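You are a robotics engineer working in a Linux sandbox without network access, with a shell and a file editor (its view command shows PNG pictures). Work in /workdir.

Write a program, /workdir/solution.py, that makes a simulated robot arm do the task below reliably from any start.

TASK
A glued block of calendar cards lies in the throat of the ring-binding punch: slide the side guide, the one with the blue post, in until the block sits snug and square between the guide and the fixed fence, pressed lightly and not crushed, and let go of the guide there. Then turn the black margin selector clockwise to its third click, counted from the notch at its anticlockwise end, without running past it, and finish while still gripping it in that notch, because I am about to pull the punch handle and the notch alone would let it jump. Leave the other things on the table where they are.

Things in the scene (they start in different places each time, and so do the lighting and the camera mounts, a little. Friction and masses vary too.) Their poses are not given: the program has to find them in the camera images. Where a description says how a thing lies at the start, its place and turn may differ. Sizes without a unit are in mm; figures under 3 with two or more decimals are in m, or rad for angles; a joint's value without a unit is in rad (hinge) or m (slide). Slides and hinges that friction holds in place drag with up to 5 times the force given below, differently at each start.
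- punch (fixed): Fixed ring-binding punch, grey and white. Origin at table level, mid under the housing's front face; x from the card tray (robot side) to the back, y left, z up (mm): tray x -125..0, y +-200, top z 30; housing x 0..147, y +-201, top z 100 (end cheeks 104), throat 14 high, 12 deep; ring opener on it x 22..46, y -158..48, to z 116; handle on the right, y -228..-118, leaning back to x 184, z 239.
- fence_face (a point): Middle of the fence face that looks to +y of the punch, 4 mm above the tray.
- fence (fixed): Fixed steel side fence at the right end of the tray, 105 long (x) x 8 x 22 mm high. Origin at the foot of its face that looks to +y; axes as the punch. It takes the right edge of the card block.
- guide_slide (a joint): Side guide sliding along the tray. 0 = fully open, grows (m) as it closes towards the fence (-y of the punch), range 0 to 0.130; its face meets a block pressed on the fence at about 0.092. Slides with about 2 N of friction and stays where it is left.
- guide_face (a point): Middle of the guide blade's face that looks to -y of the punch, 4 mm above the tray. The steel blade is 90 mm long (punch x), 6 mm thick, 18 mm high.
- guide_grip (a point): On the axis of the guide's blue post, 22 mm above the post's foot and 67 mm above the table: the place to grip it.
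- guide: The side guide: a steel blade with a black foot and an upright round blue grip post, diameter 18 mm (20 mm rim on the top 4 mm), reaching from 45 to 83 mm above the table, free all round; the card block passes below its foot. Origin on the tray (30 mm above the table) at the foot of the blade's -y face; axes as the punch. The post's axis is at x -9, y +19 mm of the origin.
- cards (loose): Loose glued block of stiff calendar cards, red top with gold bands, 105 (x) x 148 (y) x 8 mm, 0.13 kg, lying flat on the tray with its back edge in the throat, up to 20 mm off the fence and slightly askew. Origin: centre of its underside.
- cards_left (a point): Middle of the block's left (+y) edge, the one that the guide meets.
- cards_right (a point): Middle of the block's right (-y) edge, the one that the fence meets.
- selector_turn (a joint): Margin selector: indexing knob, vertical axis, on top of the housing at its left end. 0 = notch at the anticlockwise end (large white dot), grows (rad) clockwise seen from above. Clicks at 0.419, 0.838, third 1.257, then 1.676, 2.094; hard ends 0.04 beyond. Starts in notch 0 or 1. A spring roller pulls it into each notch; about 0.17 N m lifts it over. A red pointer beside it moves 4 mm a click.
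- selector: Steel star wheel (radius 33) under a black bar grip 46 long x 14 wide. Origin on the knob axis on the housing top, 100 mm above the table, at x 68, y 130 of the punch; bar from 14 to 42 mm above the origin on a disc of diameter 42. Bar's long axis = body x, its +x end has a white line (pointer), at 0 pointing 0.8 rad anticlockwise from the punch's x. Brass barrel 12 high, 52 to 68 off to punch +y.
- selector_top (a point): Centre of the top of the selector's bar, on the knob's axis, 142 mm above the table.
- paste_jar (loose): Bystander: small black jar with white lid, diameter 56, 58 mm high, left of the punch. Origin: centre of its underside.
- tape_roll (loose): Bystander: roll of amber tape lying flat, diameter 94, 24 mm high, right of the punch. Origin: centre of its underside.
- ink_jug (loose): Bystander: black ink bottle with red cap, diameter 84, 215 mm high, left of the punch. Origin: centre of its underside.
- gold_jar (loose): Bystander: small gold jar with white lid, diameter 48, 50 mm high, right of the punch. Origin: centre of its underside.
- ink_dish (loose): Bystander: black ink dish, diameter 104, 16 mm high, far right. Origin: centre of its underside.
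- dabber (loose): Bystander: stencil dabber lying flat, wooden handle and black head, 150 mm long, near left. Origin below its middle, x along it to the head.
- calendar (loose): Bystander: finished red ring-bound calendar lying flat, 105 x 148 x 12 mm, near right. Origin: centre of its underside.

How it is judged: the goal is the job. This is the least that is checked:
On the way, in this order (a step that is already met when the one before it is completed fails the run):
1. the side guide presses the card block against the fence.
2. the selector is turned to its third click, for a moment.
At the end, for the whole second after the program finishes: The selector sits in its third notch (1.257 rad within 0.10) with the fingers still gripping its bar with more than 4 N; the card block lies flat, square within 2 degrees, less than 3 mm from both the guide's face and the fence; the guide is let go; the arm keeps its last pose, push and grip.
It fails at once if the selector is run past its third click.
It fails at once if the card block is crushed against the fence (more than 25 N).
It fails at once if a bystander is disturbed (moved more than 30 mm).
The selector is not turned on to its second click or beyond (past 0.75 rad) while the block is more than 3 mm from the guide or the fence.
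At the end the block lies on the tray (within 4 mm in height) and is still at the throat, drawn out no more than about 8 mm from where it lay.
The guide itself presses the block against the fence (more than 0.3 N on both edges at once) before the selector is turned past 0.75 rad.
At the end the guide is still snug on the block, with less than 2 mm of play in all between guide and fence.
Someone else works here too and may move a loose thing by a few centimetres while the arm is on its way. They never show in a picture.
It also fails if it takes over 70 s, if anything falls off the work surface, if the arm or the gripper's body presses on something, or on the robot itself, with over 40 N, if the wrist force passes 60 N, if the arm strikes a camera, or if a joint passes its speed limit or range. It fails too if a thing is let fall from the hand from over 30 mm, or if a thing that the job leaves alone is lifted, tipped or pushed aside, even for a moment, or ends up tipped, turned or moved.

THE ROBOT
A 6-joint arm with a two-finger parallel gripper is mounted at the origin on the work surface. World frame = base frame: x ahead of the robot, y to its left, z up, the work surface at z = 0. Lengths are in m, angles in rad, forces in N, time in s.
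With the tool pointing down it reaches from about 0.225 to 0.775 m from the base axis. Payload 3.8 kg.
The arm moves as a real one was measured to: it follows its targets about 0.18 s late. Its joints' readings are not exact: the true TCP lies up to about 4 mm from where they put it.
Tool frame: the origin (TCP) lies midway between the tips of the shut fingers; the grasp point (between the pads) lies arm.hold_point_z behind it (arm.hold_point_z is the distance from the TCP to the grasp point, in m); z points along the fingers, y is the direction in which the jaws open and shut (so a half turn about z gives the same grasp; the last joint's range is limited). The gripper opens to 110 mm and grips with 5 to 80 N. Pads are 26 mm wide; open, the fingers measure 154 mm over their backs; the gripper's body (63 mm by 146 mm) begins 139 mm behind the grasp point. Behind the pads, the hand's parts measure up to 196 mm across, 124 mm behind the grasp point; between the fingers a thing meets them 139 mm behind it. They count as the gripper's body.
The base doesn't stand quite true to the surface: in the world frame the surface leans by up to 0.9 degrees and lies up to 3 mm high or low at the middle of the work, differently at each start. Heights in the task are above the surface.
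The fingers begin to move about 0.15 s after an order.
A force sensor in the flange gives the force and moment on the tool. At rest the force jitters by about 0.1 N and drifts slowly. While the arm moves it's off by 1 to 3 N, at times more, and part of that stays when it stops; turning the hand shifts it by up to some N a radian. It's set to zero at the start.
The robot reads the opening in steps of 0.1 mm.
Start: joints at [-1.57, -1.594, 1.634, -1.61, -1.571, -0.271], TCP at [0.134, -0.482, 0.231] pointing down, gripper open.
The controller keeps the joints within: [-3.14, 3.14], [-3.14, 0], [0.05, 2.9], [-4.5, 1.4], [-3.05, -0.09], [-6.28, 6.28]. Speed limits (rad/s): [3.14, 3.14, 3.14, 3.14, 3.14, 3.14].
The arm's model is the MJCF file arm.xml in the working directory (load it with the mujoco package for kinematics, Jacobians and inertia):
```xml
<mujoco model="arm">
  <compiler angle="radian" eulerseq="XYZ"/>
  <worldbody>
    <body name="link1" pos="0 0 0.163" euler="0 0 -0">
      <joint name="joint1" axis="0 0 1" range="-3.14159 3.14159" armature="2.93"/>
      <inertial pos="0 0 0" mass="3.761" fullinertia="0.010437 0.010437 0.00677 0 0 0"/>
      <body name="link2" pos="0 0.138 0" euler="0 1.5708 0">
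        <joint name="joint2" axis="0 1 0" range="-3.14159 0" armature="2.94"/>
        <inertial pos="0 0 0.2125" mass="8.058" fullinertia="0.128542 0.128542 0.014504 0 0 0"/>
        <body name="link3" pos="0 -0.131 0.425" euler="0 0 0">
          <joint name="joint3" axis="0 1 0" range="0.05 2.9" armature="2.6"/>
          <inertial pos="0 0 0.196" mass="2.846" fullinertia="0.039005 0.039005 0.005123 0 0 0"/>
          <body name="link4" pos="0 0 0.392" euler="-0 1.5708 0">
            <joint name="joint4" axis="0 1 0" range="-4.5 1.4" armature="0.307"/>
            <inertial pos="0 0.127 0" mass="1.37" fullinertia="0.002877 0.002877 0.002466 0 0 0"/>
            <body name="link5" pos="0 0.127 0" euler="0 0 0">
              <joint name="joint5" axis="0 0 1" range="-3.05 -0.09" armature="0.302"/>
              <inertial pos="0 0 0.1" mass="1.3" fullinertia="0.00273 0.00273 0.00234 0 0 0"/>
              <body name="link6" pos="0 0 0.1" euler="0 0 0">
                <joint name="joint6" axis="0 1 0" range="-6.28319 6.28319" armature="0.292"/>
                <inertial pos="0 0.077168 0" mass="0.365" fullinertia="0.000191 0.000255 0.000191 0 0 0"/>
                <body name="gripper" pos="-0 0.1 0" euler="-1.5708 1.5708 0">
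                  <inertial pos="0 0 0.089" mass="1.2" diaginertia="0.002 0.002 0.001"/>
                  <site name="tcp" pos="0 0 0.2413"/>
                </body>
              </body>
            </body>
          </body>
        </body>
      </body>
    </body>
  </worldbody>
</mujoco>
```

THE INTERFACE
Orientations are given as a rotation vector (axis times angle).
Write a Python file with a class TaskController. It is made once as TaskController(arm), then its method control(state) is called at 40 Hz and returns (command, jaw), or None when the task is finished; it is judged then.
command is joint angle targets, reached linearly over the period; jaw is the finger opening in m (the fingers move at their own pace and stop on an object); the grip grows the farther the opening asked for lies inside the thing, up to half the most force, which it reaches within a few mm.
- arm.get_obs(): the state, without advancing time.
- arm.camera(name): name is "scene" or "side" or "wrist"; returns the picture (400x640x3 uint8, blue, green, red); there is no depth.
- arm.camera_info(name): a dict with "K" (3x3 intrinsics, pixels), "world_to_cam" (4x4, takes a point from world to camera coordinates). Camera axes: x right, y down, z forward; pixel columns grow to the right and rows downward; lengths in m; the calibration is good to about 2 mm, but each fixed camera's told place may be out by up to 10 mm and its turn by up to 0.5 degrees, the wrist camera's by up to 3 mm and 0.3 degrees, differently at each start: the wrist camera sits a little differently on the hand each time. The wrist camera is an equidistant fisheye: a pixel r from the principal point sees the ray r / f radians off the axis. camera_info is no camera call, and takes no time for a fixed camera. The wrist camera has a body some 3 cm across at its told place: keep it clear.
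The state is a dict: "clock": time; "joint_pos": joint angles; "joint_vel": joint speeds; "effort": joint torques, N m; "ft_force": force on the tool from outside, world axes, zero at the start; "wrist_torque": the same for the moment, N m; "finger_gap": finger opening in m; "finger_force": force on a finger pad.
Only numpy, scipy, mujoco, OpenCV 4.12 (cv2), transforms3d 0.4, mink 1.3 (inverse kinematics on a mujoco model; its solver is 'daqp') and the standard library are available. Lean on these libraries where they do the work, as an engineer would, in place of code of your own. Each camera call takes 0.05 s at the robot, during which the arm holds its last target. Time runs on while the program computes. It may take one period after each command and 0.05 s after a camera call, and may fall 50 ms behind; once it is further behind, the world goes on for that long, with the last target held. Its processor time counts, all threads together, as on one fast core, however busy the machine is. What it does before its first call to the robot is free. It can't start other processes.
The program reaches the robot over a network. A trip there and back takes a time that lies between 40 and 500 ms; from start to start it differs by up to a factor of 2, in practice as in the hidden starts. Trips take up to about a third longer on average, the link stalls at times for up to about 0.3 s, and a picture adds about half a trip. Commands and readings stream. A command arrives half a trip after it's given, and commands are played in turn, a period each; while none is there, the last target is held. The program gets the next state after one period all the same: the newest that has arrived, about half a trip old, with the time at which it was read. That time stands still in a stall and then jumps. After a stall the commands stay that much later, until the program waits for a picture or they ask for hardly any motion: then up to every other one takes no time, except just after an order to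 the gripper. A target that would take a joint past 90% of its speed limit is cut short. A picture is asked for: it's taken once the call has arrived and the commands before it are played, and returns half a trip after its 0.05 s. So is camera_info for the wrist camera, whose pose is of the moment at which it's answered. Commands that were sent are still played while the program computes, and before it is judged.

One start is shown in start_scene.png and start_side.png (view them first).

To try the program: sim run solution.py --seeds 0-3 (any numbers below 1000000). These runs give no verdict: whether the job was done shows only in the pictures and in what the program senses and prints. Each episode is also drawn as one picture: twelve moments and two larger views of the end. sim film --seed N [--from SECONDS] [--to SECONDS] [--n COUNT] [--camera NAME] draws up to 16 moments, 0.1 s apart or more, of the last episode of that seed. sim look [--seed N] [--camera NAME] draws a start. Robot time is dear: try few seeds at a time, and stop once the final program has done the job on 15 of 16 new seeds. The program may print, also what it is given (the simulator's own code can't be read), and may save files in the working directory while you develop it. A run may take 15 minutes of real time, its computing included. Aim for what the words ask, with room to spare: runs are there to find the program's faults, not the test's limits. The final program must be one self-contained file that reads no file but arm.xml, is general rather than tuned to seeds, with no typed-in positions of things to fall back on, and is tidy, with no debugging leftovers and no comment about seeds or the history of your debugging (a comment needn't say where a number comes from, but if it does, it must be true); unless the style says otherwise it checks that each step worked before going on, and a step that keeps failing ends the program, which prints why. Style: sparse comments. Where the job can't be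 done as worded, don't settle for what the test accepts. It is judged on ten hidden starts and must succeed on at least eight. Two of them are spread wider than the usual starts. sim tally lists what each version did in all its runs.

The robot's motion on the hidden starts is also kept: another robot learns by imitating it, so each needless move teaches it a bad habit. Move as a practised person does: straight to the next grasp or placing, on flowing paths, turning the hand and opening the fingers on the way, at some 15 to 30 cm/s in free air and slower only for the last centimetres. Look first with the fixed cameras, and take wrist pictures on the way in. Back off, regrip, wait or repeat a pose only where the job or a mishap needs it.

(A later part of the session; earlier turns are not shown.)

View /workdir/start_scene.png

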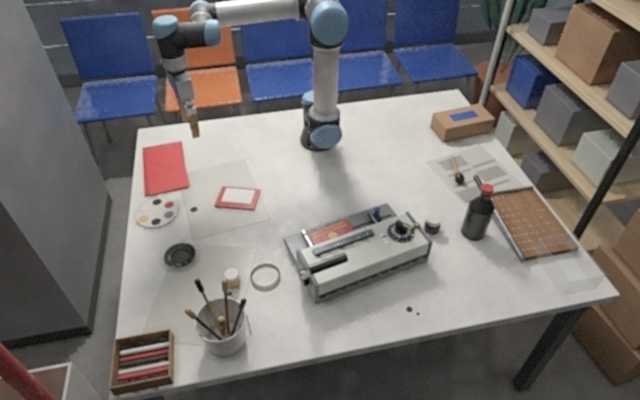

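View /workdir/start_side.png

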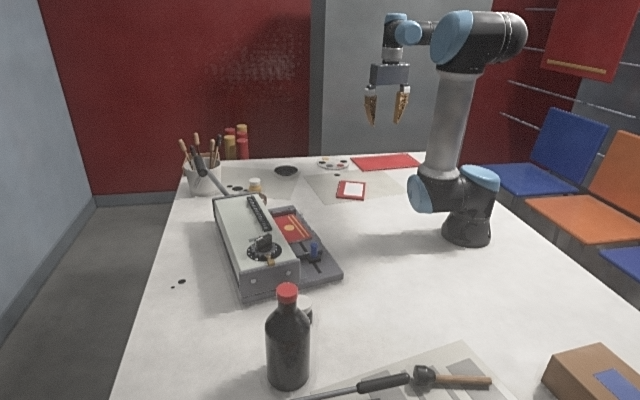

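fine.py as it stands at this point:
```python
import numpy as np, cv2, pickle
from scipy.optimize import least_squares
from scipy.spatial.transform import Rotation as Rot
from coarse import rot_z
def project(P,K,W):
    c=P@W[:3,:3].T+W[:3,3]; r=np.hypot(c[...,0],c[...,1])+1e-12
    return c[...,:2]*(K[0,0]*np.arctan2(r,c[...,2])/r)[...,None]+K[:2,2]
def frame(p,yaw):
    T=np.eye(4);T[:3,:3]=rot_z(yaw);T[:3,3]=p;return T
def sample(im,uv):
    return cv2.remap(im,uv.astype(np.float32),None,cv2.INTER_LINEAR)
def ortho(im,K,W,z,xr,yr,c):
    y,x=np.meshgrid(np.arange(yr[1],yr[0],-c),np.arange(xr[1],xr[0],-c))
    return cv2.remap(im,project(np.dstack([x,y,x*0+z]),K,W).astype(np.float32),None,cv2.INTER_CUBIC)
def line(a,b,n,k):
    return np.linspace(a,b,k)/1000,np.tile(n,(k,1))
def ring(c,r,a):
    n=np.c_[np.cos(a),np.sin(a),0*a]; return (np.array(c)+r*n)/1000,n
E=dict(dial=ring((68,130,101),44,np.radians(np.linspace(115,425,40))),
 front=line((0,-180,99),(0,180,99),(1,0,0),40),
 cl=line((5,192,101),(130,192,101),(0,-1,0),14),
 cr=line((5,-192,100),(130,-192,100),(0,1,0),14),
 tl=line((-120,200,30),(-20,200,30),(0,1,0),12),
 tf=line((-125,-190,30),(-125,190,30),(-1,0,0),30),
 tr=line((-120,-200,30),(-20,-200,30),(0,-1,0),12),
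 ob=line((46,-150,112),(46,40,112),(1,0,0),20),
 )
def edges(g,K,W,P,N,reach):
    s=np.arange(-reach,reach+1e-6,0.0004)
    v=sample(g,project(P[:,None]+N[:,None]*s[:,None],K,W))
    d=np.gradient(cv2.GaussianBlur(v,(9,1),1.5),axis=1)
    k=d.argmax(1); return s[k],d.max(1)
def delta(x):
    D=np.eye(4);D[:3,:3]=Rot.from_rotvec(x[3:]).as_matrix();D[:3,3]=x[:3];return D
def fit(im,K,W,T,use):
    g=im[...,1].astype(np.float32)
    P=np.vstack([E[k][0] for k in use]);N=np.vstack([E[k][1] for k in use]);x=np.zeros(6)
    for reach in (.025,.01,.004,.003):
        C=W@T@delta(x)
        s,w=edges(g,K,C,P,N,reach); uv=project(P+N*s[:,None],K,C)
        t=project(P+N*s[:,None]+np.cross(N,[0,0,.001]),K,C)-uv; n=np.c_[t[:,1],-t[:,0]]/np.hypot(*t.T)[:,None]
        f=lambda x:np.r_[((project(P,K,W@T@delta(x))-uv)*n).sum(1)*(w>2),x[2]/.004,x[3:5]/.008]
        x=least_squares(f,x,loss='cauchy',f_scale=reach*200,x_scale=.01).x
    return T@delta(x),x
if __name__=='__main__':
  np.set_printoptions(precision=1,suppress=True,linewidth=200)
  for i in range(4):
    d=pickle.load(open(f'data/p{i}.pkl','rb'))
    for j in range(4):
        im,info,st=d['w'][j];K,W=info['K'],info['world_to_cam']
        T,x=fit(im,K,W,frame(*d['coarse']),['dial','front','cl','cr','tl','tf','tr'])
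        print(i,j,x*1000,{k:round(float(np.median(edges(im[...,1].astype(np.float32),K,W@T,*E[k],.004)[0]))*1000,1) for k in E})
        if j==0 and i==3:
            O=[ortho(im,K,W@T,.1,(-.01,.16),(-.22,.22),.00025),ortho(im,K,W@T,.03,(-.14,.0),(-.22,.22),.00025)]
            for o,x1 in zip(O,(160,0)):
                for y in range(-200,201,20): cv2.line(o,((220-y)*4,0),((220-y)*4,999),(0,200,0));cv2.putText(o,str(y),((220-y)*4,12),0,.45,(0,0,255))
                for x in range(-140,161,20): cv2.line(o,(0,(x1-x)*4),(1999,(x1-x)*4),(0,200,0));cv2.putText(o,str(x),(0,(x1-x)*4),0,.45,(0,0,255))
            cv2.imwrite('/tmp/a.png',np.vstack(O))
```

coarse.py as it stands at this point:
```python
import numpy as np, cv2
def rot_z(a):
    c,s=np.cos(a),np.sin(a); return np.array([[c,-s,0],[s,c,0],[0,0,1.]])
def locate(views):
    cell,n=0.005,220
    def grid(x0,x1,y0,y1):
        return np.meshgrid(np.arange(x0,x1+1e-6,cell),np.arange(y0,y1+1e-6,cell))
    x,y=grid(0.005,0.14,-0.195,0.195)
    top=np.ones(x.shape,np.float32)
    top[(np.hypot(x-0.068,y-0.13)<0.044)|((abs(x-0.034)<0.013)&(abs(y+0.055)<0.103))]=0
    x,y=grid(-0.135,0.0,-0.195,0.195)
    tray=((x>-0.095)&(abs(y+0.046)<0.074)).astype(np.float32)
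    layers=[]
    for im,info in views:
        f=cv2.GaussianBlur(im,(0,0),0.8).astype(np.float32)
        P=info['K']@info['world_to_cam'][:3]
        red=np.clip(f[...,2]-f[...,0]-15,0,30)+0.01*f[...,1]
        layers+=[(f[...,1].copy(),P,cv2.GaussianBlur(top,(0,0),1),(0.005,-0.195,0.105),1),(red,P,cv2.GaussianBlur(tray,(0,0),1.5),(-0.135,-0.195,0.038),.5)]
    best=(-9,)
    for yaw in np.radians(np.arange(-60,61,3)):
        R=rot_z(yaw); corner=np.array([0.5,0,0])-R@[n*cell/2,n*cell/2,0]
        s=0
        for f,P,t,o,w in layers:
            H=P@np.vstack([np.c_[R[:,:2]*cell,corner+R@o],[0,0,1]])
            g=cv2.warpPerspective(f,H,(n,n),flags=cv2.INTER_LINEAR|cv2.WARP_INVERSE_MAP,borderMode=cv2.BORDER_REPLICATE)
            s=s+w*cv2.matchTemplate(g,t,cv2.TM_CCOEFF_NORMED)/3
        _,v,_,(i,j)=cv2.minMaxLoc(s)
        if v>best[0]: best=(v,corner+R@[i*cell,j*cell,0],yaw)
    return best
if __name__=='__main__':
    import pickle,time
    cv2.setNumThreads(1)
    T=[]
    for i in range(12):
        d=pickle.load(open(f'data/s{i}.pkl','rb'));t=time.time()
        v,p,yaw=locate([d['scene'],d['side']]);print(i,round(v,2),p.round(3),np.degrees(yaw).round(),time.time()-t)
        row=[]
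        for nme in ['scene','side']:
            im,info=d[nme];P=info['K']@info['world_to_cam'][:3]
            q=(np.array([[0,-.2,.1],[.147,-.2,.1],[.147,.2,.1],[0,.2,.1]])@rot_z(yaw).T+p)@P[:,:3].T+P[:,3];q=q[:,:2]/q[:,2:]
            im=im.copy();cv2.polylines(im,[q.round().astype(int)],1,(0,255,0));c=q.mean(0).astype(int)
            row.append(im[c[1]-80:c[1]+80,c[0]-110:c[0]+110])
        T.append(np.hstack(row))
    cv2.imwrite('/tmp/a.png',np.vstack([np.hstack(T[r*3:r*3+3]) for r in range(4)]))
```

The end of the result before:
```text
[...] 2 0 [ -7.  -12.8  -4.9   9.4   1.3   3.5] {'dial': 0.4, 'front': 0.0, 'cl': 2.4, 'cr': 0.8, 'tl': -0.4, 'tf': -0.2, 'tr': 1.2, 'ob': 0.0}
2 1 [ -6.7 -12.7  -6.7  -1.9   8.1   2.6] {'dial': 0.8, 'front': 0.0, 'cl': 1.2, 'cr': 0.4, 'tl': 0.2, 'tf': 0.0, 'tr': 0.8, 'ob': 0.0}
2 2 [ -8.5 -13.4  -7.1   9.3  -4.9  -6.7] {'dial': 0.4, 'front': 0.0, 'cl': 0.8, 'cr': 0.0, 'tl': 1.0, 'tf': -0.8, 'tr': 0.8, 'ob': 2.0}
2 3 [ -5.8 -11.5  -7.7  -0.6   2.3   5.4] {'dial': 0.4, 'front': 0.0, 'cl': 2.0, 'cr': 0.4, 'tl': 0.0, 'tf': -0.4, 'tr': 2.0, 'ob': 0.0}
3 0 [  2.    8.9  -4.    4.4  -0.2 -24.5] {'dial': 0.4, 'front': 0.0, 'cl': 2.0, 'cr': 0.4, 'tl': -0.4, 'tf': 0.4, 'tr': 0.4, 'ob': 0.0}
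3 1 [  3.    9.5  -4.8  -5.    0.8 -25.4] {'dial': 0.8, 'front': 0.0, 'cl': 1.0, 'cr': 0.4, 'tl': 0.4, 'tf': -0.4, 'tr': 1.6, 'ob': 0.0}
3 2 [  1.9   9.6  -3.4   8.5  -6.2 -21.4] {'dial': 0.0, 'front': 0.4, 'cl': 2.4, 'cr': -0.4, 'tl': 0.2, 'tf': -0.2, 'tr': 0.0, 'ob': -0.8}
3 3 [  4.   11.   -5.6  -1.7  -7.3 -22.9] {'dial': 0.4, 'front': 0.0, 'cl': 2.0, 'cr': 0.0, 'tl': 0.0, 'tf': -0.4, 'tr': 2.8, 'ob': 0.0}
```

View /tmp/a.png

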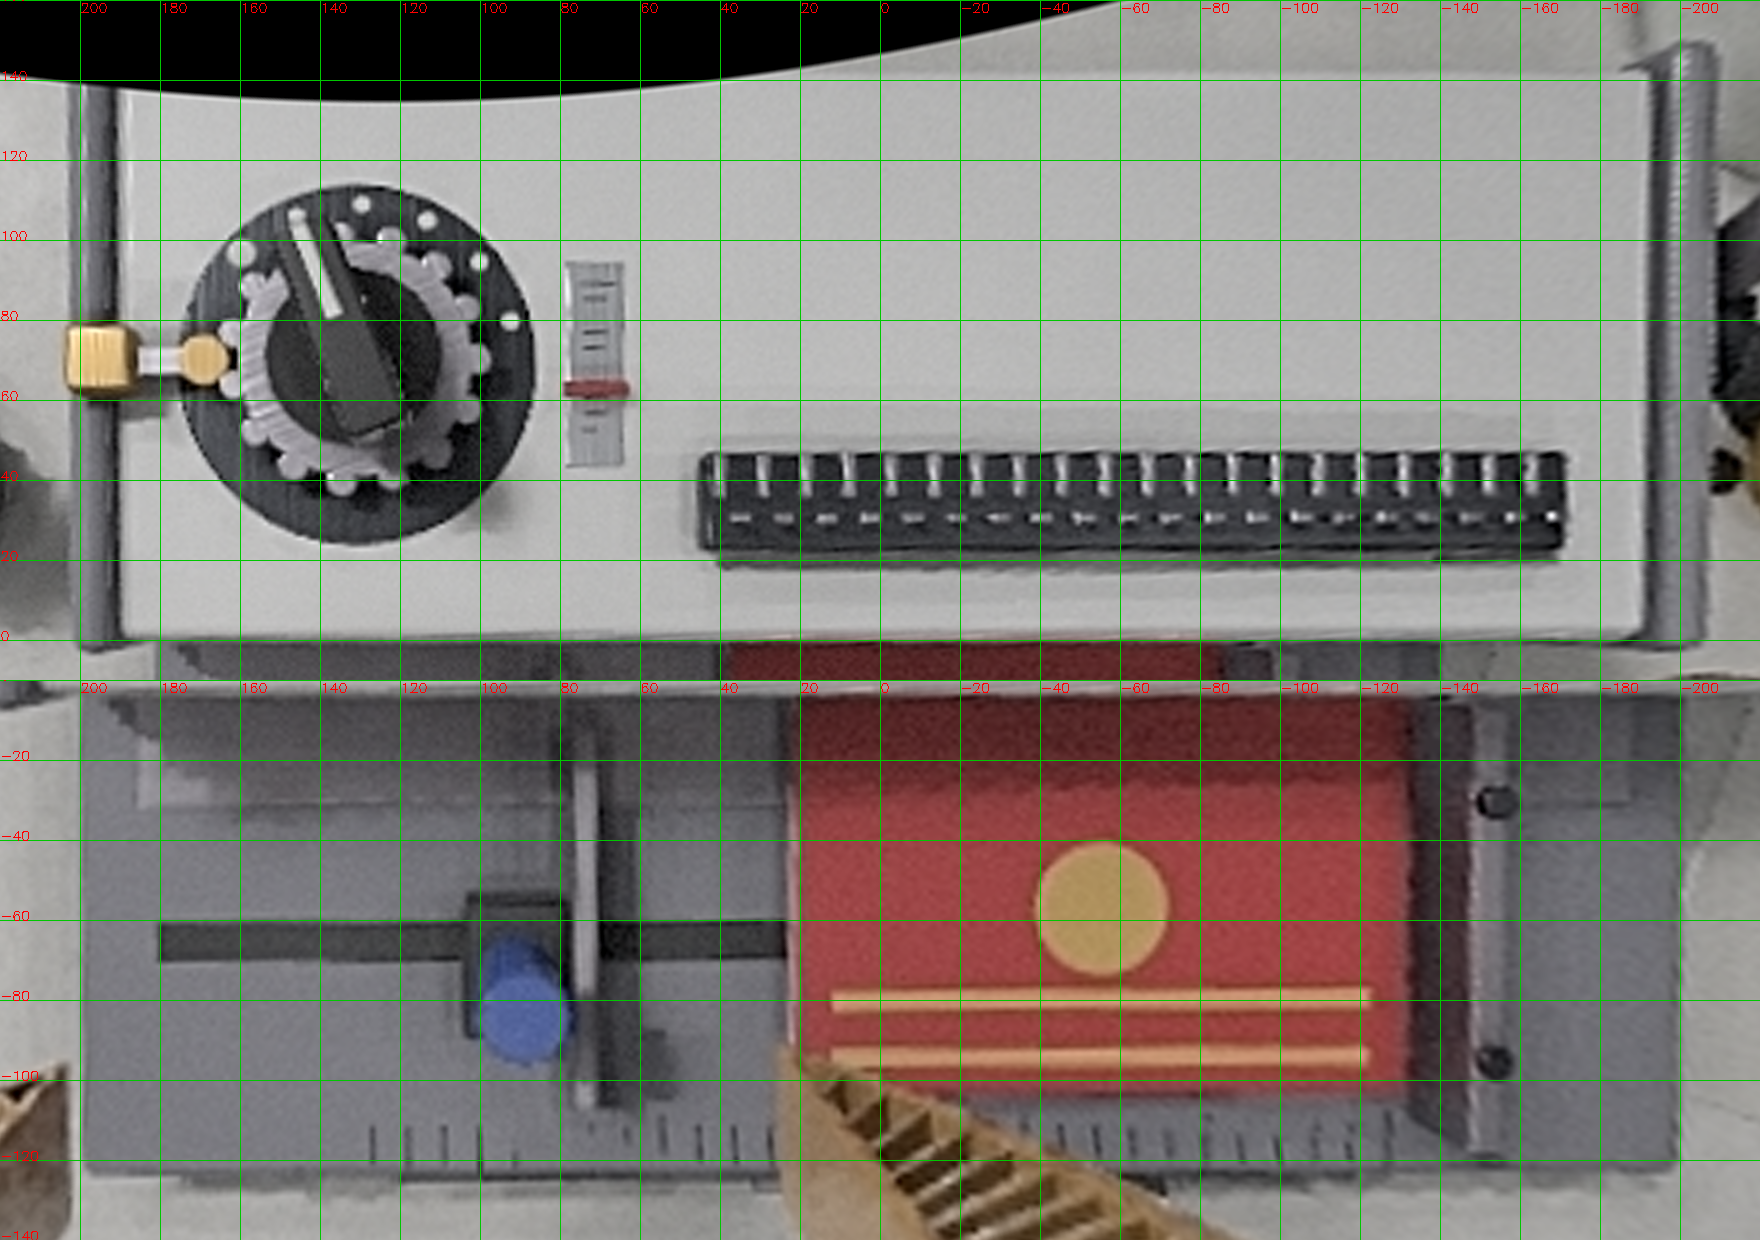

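```bash
cd /workdir; cat > ba.py <<'E'
from fine import *
import mujoco
np.set_printoptions(precision=1,suppress=True,linewidth=200)
m=mujoco.MjModel.from_xml_path('arm.xml');dd=mujoco.MjData(m)
def fk(q):
    dd.qpos[:]=q;mujoco.mj_kinematics(m,dd);T=np.eye(4);T[:3,:3]=dd.site_xmat[0].reshape(3,3);T[:3,3]=dd.site_xpos[0];return T
E['cl']=line((5,190,101),(130,190,101),(0,-1,0),14)
E['cr']=line((5,-190,101),(130,-190,101),(0,1,0),14)
E['s1']=line((-61,135,30),(-61,175,30),(1,0,0),8)
E['s2']=line((-71,135,30),(-71,175,30),(-1,0,0),8)
E['s3']=line((-68,180,30),(-64,180,30),(0,1,0),3)
names=list(E);obs=[];T0=[];ims=[]
for i in range(4):
    d=pickle.load(open(f'data/p{i}.pkl','rb'))
    for j in range(4):
        im,info,st=d['w'][j];K,W=info['K'],info['world_to_cam']
        T,x=fit(im,K,W,frame(*d['coarse']),['dial','front','cl','cr','tl','tf','tr'])
        if j==0:T0.append(T)
        for k,nm in enumerate(names):
            P,N=E[nm];C=W@T
            s,w=edges(im[...,1].astype(np.float32),K,C,P,N,.003);uv=project(P+N*s[:,None],K,C)
            t=project(P+N*s[:,None]+np.cross(N,[0,0,.001]),K,C)-uv; n=np.c_[t[:,1],-t[:,0]]/np.hypot(*t.T)[:,None]
            ok=w>4;obs.append((i,k,W,P[ok],N[ok],uv[ok],n[ok]))
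def f(x):
    r=[]
    for i,k,W,P,N,uv,n in obs:
        a=x[48+2*k:50+2*k]
        r.append(((project(P+N*a[0]+[0,0,a[1]],K,delta(x[24+6*i:30+6*i])@W@T0[i]@delta(x[6*i:6*i+6]))-uv)*n).sum(1))
    r.append((x[24:48].reshape(4,6)/([.002]*3+[.003]*3)).ravel()*.5);r.append(x[48:]/.003*.5)
    return np.concatenate(r)
s=least_squares(f,np.zeros(48+2*len(names)),loss='soft_l1',f_scale=.4,x_scale=.001);x=s.x*1000
print(np.median(abs(s.fun)));print(x[24:48].reshape(4,6))
for i in range(4):
    T=T0[i]@delta(s.x[6*i:6*i+6]);print(T[:3,3]*1000,Rot.from_matrix(T[:3,:3]).as_rotvec()*1000)
for k,nm in enumerate(names):print(nm,x[48+2*k:50+2*k])
rows=[]
for i in range(4):
    d=pickle.load(open(f'data/p{i}.pkl','rb'));row=[]
    for j in (0,1):
      im,info,st=d['w'][j];C=delta(s.x[24+6*i:30+6*i])@info['world_to_cam']@fk(st['joint_pos']);print(st['finger_gap'])
      for sg in (1,-1):
        xx,zz=np.meshgrid(np.arange(-.025,.025,.0002),np.arange(-.07,.01,.0002))
        o=sample(im,project(np.dstack([xx,xx*0+sg*st['finger_gap']/2,zz]),K,C))
        cv2.rectangle(o,(60,-1),(190,350),(0,255,0));row.append(o)
    rows.append(np.hstack(row))
cv2.imwrite('/tmp/a.png',np.vstack([np.hstack(rows[:2]),np.hstack(rows[2:])]))
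E
python ba.py
```

View /tmp/a.png

```text
0.2103015689069098
[[ 1.7  3.3  0.4  1.  -7.7  8.8]
 [-2.2  2.5  0.3  1.1 -3.7  9.1]
 [-0.3  4.3  0.4  3.3 -1.2 13.4]
 [-0.   1.8  0.3  1.8 -5.6 10.5]]
[612.6 -27.2  -0.2] [  7.4  -2.1 -70.2]
[562.9 -32.   -5. ] [ -0.7   9.5 132.1]
[ 641.1 -113.5   -5.1] [  8.1  -4.4 122.5]
[ 631.8 -105.4   -2.7] [  1.2 -14.9  40.3]
dial [-0.1  1.6]
front [-0.1 -1. ]
cl [ 0.7 -1.1]
cr [1.8 0.5]
tl [ 0.2 -1.5]
tf [ 1.3 -1.3]
tr [0.5 0. ]
ob [-0.  -1.3]
s1 [0.1 1.9]
s2 [0.4 0.4]
s3 [0.3 2.4]
0.110011
0.050005
0.110011
0.050005
0.110011
0.050005
0.110011
0.050005
```

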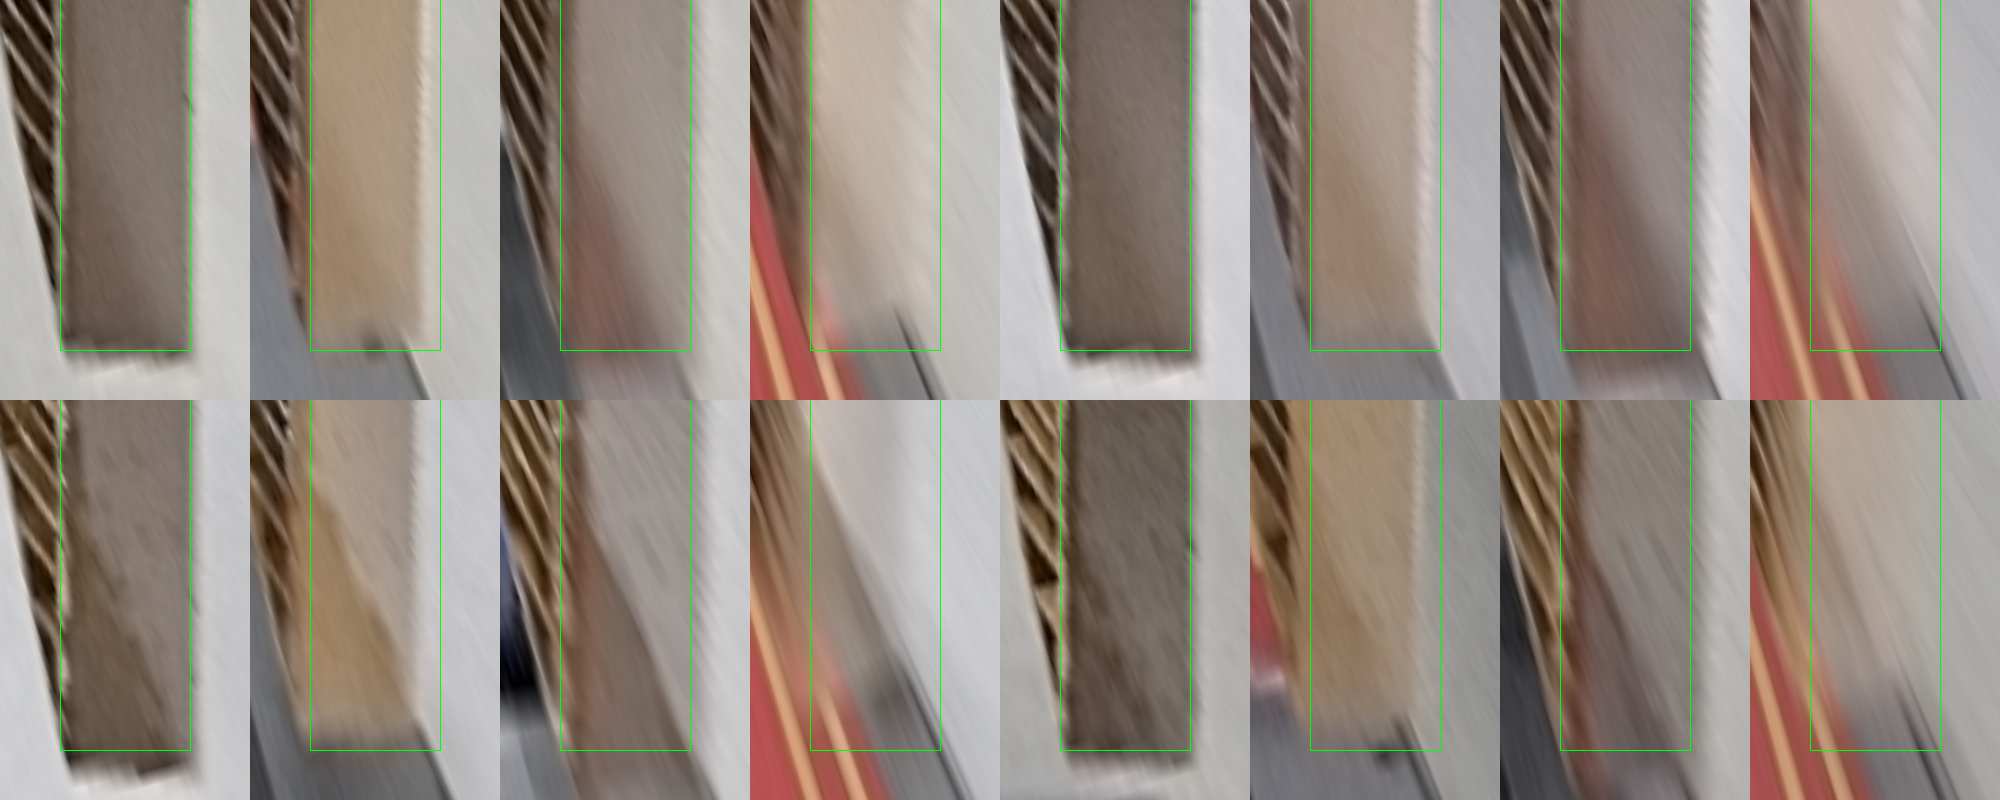

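```bash
cd /workdir; cat > fing.py <<'E'
from fine import *
import mujoco
np.set_printoptions(precision=1,suppress=True,linewidth=200)
m=mujoco.MjModel.from_xml_path('arm.xml');dd=mujoco.MjData(m)
def fk(q):
    dd.qpos[:]=q;mujoco.mj_kinematics(m,dd);T=np.eye(4);T[:3,:3]=dd.site_xmat[0].reshape(3,3);T[:3,3]=dd.site_xpos[0];return T
rows=[]
for i in range(12):
    d=pickle.load(open(f'data/s{i}.pkl','rb'));im,info=d['wrist'];K=info['K'];C0=info['world_to_cam']@fk(d['st']['joint_pos']);h=d['st']['finger_gap']*500
    F=[]
    for s in (1,-1):
        F+=[line((-9,s*h,0),(10,s*h,0),(0,-s,0),10),line((13,s*h,-5),(13,s*h,-60),(1,0,0),14),line((-13,s*(h+4.5),-8),(-13,s*(h+16),-50),(-1,0,0),14)]
    P=np.vstack([f[0] for f in F]);N=np.vstack([f[1] for f in F]);Tn=np.vstack([np.gradient(f[0],axis=0) for f in F]);x=np.zeros(3);g=im[...,0].astype(np.float32)
    dl=lambda x:delta(np.r_[x,0,0,0])
    for reach in (.007,.003):
        C=C0@dl(x);s,w=edges(g,K,C,P,N,reach);uv=project(P+N*s[:,None],K,C)
        t=project(P+N*s[:,None]+Tn,K,C)-uv; n=np.c_[t[:,1],-t[:,0]]/np.hypot(*t.T)[:,None]
        x=least_squares(lambda x:np.r_[((project(P,K,C0@dl(x))-uv)*n).sum(1)*(w>2),x/.003],x,loss='cauchy',f_scale=reach*200,x_scale=.01).x
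    C=C0@dl(x)
    print(i,x*1000,np.array([np.median(edges(g,K,C,*f,.004)[0]) for f in F])*1000,edges(g,K,C,*F[5],.004)[0]*1000)
    o=cv2.resize(im,None,fx=2,fy=2)
    for u in project(P,K,C): cv2.circle(o,(u*2+1).astype(int),1,(0,255,0))
    rows.append(o[400:680,300:940])
cv2.imwrite('/tmp/a.png',np.vstack([np.hstack(rows[r*3:r*3+3]) for r in range(4)]))
np.set_printoptions(precision=3)
d=pickle.load(open('data/p0.pkl','rb'))
for st,q,j in d['log'][100:300:4]: print(round(st['clock'],3),(fk(q)[:3,3]-fk(st['joint_pos'])[:3,3])*1000,st['ft_force'],st['wrist_torque'],round(st['finger_gap'],4))
E
python fing.py; python -c "import matplotlib; print('mpl')"
```

View /tmp/a.png

```text
0 [ 1.2 -0.3 -0.5] [ 0.   0.  -0.8  0.   0.   1. ] [-1.2 -0.8 -0.4  0.   0.4  0.4  0.8  1.2  1.6  2.   2.   2.4  2.8  2.8]
1 [ 1.   2.5 -0.1] [ 0.   0.  -0.4  0.  -0.4  1.4] [-0.8 -0.4 -0.4  0.4  0.8  0.8  1.2  1.6  2.   2.4  2.8  2.8  2.8  3.2]
2 [ 1.7 -0.3  0.8] [0.  0.2 0.  0.  0.  0.8] [-1.2 -0.8 -0.8 -0.4  0.   0.4  0.4  1.2  1.2  1.6  2.   2.4  2.   2.4]
3 [-0.3  0.   1. ] [-1.   0.  -0.2  0.   0.   0.4] [-2.  -1.2 -0.8 -0.4  0.   0.4  0.4  0.4  1.2  1.6  2.   2.   2.4  2.4]
4 [-1.1  0.4  2.4] [0.  0.  0.2 0.  0.4 0.8] [-1.2 -0.8 -0.4  0.   0.4  0.8  0.8  0.8  1.6  2.   2.   2.4  2.4  2.8]
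5 [-2.6 -0.3  1.5] [ 0.  -0.4  0.  -0.4  0.4  0.6] [-1.2 -1.2 -0.4 -0.4  0.   0.4  0.4  0.8  1.2  1.6  2.   2.   2.4  2.4]
6 [-0.2 -0.4 -1.9] [ 0.   0.  -0.2  0.   0.   0.8] [-1.2 -0.8  0.   0.   0.4  0.8  0.4  0.8  1.6  2.   2.4  2.8  2.8  2.8]
7 [-0.   1.  -0.4] [-0.4  0.2  0.   0.  -0.2  1.4] [-1.2 -0.8 -0.4  0.   0.4  0.8  1.2  1.6  1.6  2.   2.4  2.4  3.2  3.2]
8 [ 0.2  1.5 -0.6] [ 0.4 -0.2 -1.  -0.2  0.6  0.4] [-1.6 -1.2 -0.4 -0.4  0.   0.4  0.   0.4  1.2  1.6  1.6  2.   1.6  2.4]
9 [-0.7 -0.9 -0.2] [-0.2  0.   0.4  0.   0.4  1. ] [-1.6 -1.2  0.   0.   0.4  0.4  0.8  1.2  1.2  2.   2.   2.4  2.4  2.8]
10 [1.2 2.4 1.7] [ 0.   0.  -0.4  0.   0.   1. ] [-1.2 -0.8 -0.4  0.   0.4  0.8  0.8  1.2  1.6  2.   2.8  2.4  2.8  3.2]
11 [ 1.9 -0.7  1.7] [ 0.2  0.   0.2 -0.4  0.8  0.8] [-1.2 -1.2 -0.4  0.   0.   0.4  0.8  0.8  1.6  1.6  2.   2.   2.4  2.4]
3.025 [39.258 56.99  -7.149] [-8.774 -3.588  1.673] [-0.039  0.263 -0.056] 0.11
3.125 [35.391 51.258 -6.477] [-8.826 -2.384 -0.525] [-0.04   0.269 -0.057] 0.11
3.225 [31.203 45.053 -5.711] [-9.276 -4.279  0.3  ] [-0.033  0.268 -0.051] 0.11
3.325 [26.796 38.555 -4.884] [-8.457 -4.38  -0.447] [-0.046  0.272 -0.074] 0.11
3.425 [22.276 31.941 -4.038] [-10.171  -3.679   0.399] [-0.061  0.282 -0.057] 0.11
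3.525 [17.791 25.416 -3.191] [-9.17  -3.677 -0.949] [-0.019  0.279 -0.065] 0.11
3.625 [13.48  19.17  -2.394] [-10.448  -4.225  -1.021] [-0.064  0.289 -0.076] 0.11
3.725 [ 9.51  13.465 -1.649] [-11.133  -4.301  -0.106] [-0.075  0.297 -0.064] 0.11
3.825 [ 6.053  8.529 -1.024] [-10.031  -4.471  -0.011] [-0.083  0.315 -0.068] 0.11
3.917 [ 3.508  4.914 -0.642] [-10.328  -4.15   -0.767] [-0.077  0.324 -0.078] 0.11
4.025 [ 1.455  2.009 -0.221] [-10.647  -4.062  -0.046] [-0.085  0.324 -0.078] 0.11
4.125 [ 0.539  0.732 -0.065] [-10.55   -4.878  -0.019] [-0.132  0.34  -0.083] 0.11
4.225 [ 0.183  0.241 -0.011] [-10.377  -4.876  -0.041] [-0.132  0.341 -0.076] 0.11
4.325 [ 0.059  0.08  -0.004] [-10.642  -4.732  -0.489] [-0.148  0.346 -0.074] 0.11
4.425 [ 0.019  0.018 -0.001] [-10.57   -4.614  -0.102] [-0.145  0.353 -0.07 ] 0.11
4.525 [ 0.002 -0.01  -0.006] [-10.607  -4.354  -0.146] [-0.14   0.342 -0.087] 0.11
4.783 [-0.153 -1.433 -0.164] [-10.665  -4.64   -0.472] [-0.144  0.362 -0.079] 0.11
4.883 [-0.741 -6.867 -0.778] [-10.66   -4.471  -0.15 ] [-0.104  0.348 -0.062] 0.1095
4.983 [ -1.69  -16.047  -1.797] [-10.149  -3.837  -0.153] [-0.048  0.358 -0.08 ] 0.0808
5.083 [ -2.744 -25.961  -2.903] [-10.3    -3.447  -0.339] [ 0.006  0.34  -0.074] 0.0544
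5.183 [ -3.574 -33.543  -3.742] [-10.322  -4.253  -0.477] [-0.011  0.341 -0.078] 0.0506
5.283 [ -3.978 -36.581  -4.094] [-9.683 -4.03  -0.459] [-0.056  0.321 -0.079] 0.05
5.383 [ -3.798 -34.218  -3.836] [-10.215  -3.498   0.04 ] [-0.116  0.331 -0.08 ] 0.05
5.483 [ -3.061 -27.05   -3.033] [-10.568  -4.815  -0.011] [-0.163  0.342 -0.072] 0.05
5.583 [ -1.98  -17.157  -1.926] [-10.789  -4.621   0.325] [-0.22   0.348 -0.087] 0.05
5.683 [-0.977 -8.129 -0.927] [-9.945 -4.463  0.537] [-0.242  0.358 -0.088] 0.05
5.783 [-0.372 -3.041 -0.34 ] [-10.292  -4.864   0.12 ] [-0.207  0.354 -0.081] 0.05
5.883 [-0.13  -1.011 -0.114] [-10.166  -4.337   0.203] [-0.162  0.333 -0.07 ] 0.05
5.975 [-0.047 -0.366 -0.037] [-10.274  -4.044   0.199] [-0.135  0.345 -0.071] 0.05
6.083 [-0.015 -0.099 -0.019] [-10.182  -3.726  -0.288] [-0.116  0.347 -0.075] 0.05
6.183 [ 0.005 -0.031  0.003] [-10.367  -3.914  -0.044] [-0.122  0.35  -0.085] 0.05
6.433 [0.7   0.435 0.203] [-10.332  -3.94   -0.058] [-0.113  0.346 -0.072] 0.05
6.533 [3.618 2.218 1.053] [-10.371  -4.114   0.075] [-0.116  0.358 -0.083] 0.05
6.633 [9.171 5.687 2.659] [-10.924  -4.006  -0.045] [-0.136  0.396 -0.069] 0.05
6.742 [16.13  10.086  4.657] [-11.4    -4.78   -0.036] [-0.194  0.445 -0.093] 0.05
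6.842 [23.681 14.843  6.836] [-11.214  -5.43   -0.024] [-0.198  0.454 -0.086] 0.05
6.942 [30.503 19.203  8.755] [-11.72   -5.465   0.051] [-0.223  0.457 -0.077] 0.05
7.042 [35.679 22.559 10.2  ] [-11.834  -6.269   0.474] [-0.219  0.466 -0.1  ] 0.05
7.142 [38.549 24.483 10.977] [-12.071  -6.026   1.223] [-0.228  0.437 -0.102] 0.05
7.242 [38.78  24.735 11.008] [-11.548  -6.486  -1.087] [-0.223  0.407 -0.108] 0.05
7.342 [36.349 23.277 10.3  ] [-10.593  -8.25    0.119] [-0.247  0.382 -0.11 ] 0.05
7.442 [31.534 20.252  8.926] [-12.684  -6.988  -0.511] [-0.232  0.374 -0.121] 0.05
7.542 [24.929 16.038  7.073] [-11.6    -7.663  -0.303] [-0.248  0.333 -0.118] 0.05
7.642 [17.397 11.215  4.959] [-11.913  -9.427  -0.213] [-0.249  0.316 -0.13 ] 0.05
7.742 [10.136  6.542  2.941] [-12.048  -9.13    0.217] [-0.266  0.324 -0.125] 0.05
7.842 [4.601 2.969 1.299] [-11.551  -9.757   0.321] [-0.282  0.341 -0.121] 0.05
7.942 [1.706 1.097 0.556] [-12.155  -9.806   0.135] [-0.301  0.36  -0.132] 0.05
8.042 [0.582 0.366 0.225] [-12.377  -9.931  -0.13 ] [-0.319  0.378 -0.122] 0.05
8.142 [0.173 0.121 0.087] [-12.206 -10.269   0.262] [-0.327  0.401 -0.127] 0.05
8.242 [0.066 0.037 0.035] [-12.335 -10.246   0.253] [-0.338  0.406 -0.131] 0.05
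Traceback (most recent call last):
  File "<string>", line 1, in <module>
    import matplotlib; print('mpl')
    ^^^^^^^^^^^^^^^^^
ModuleNotFoundError: No module named 'matplotlib'
```

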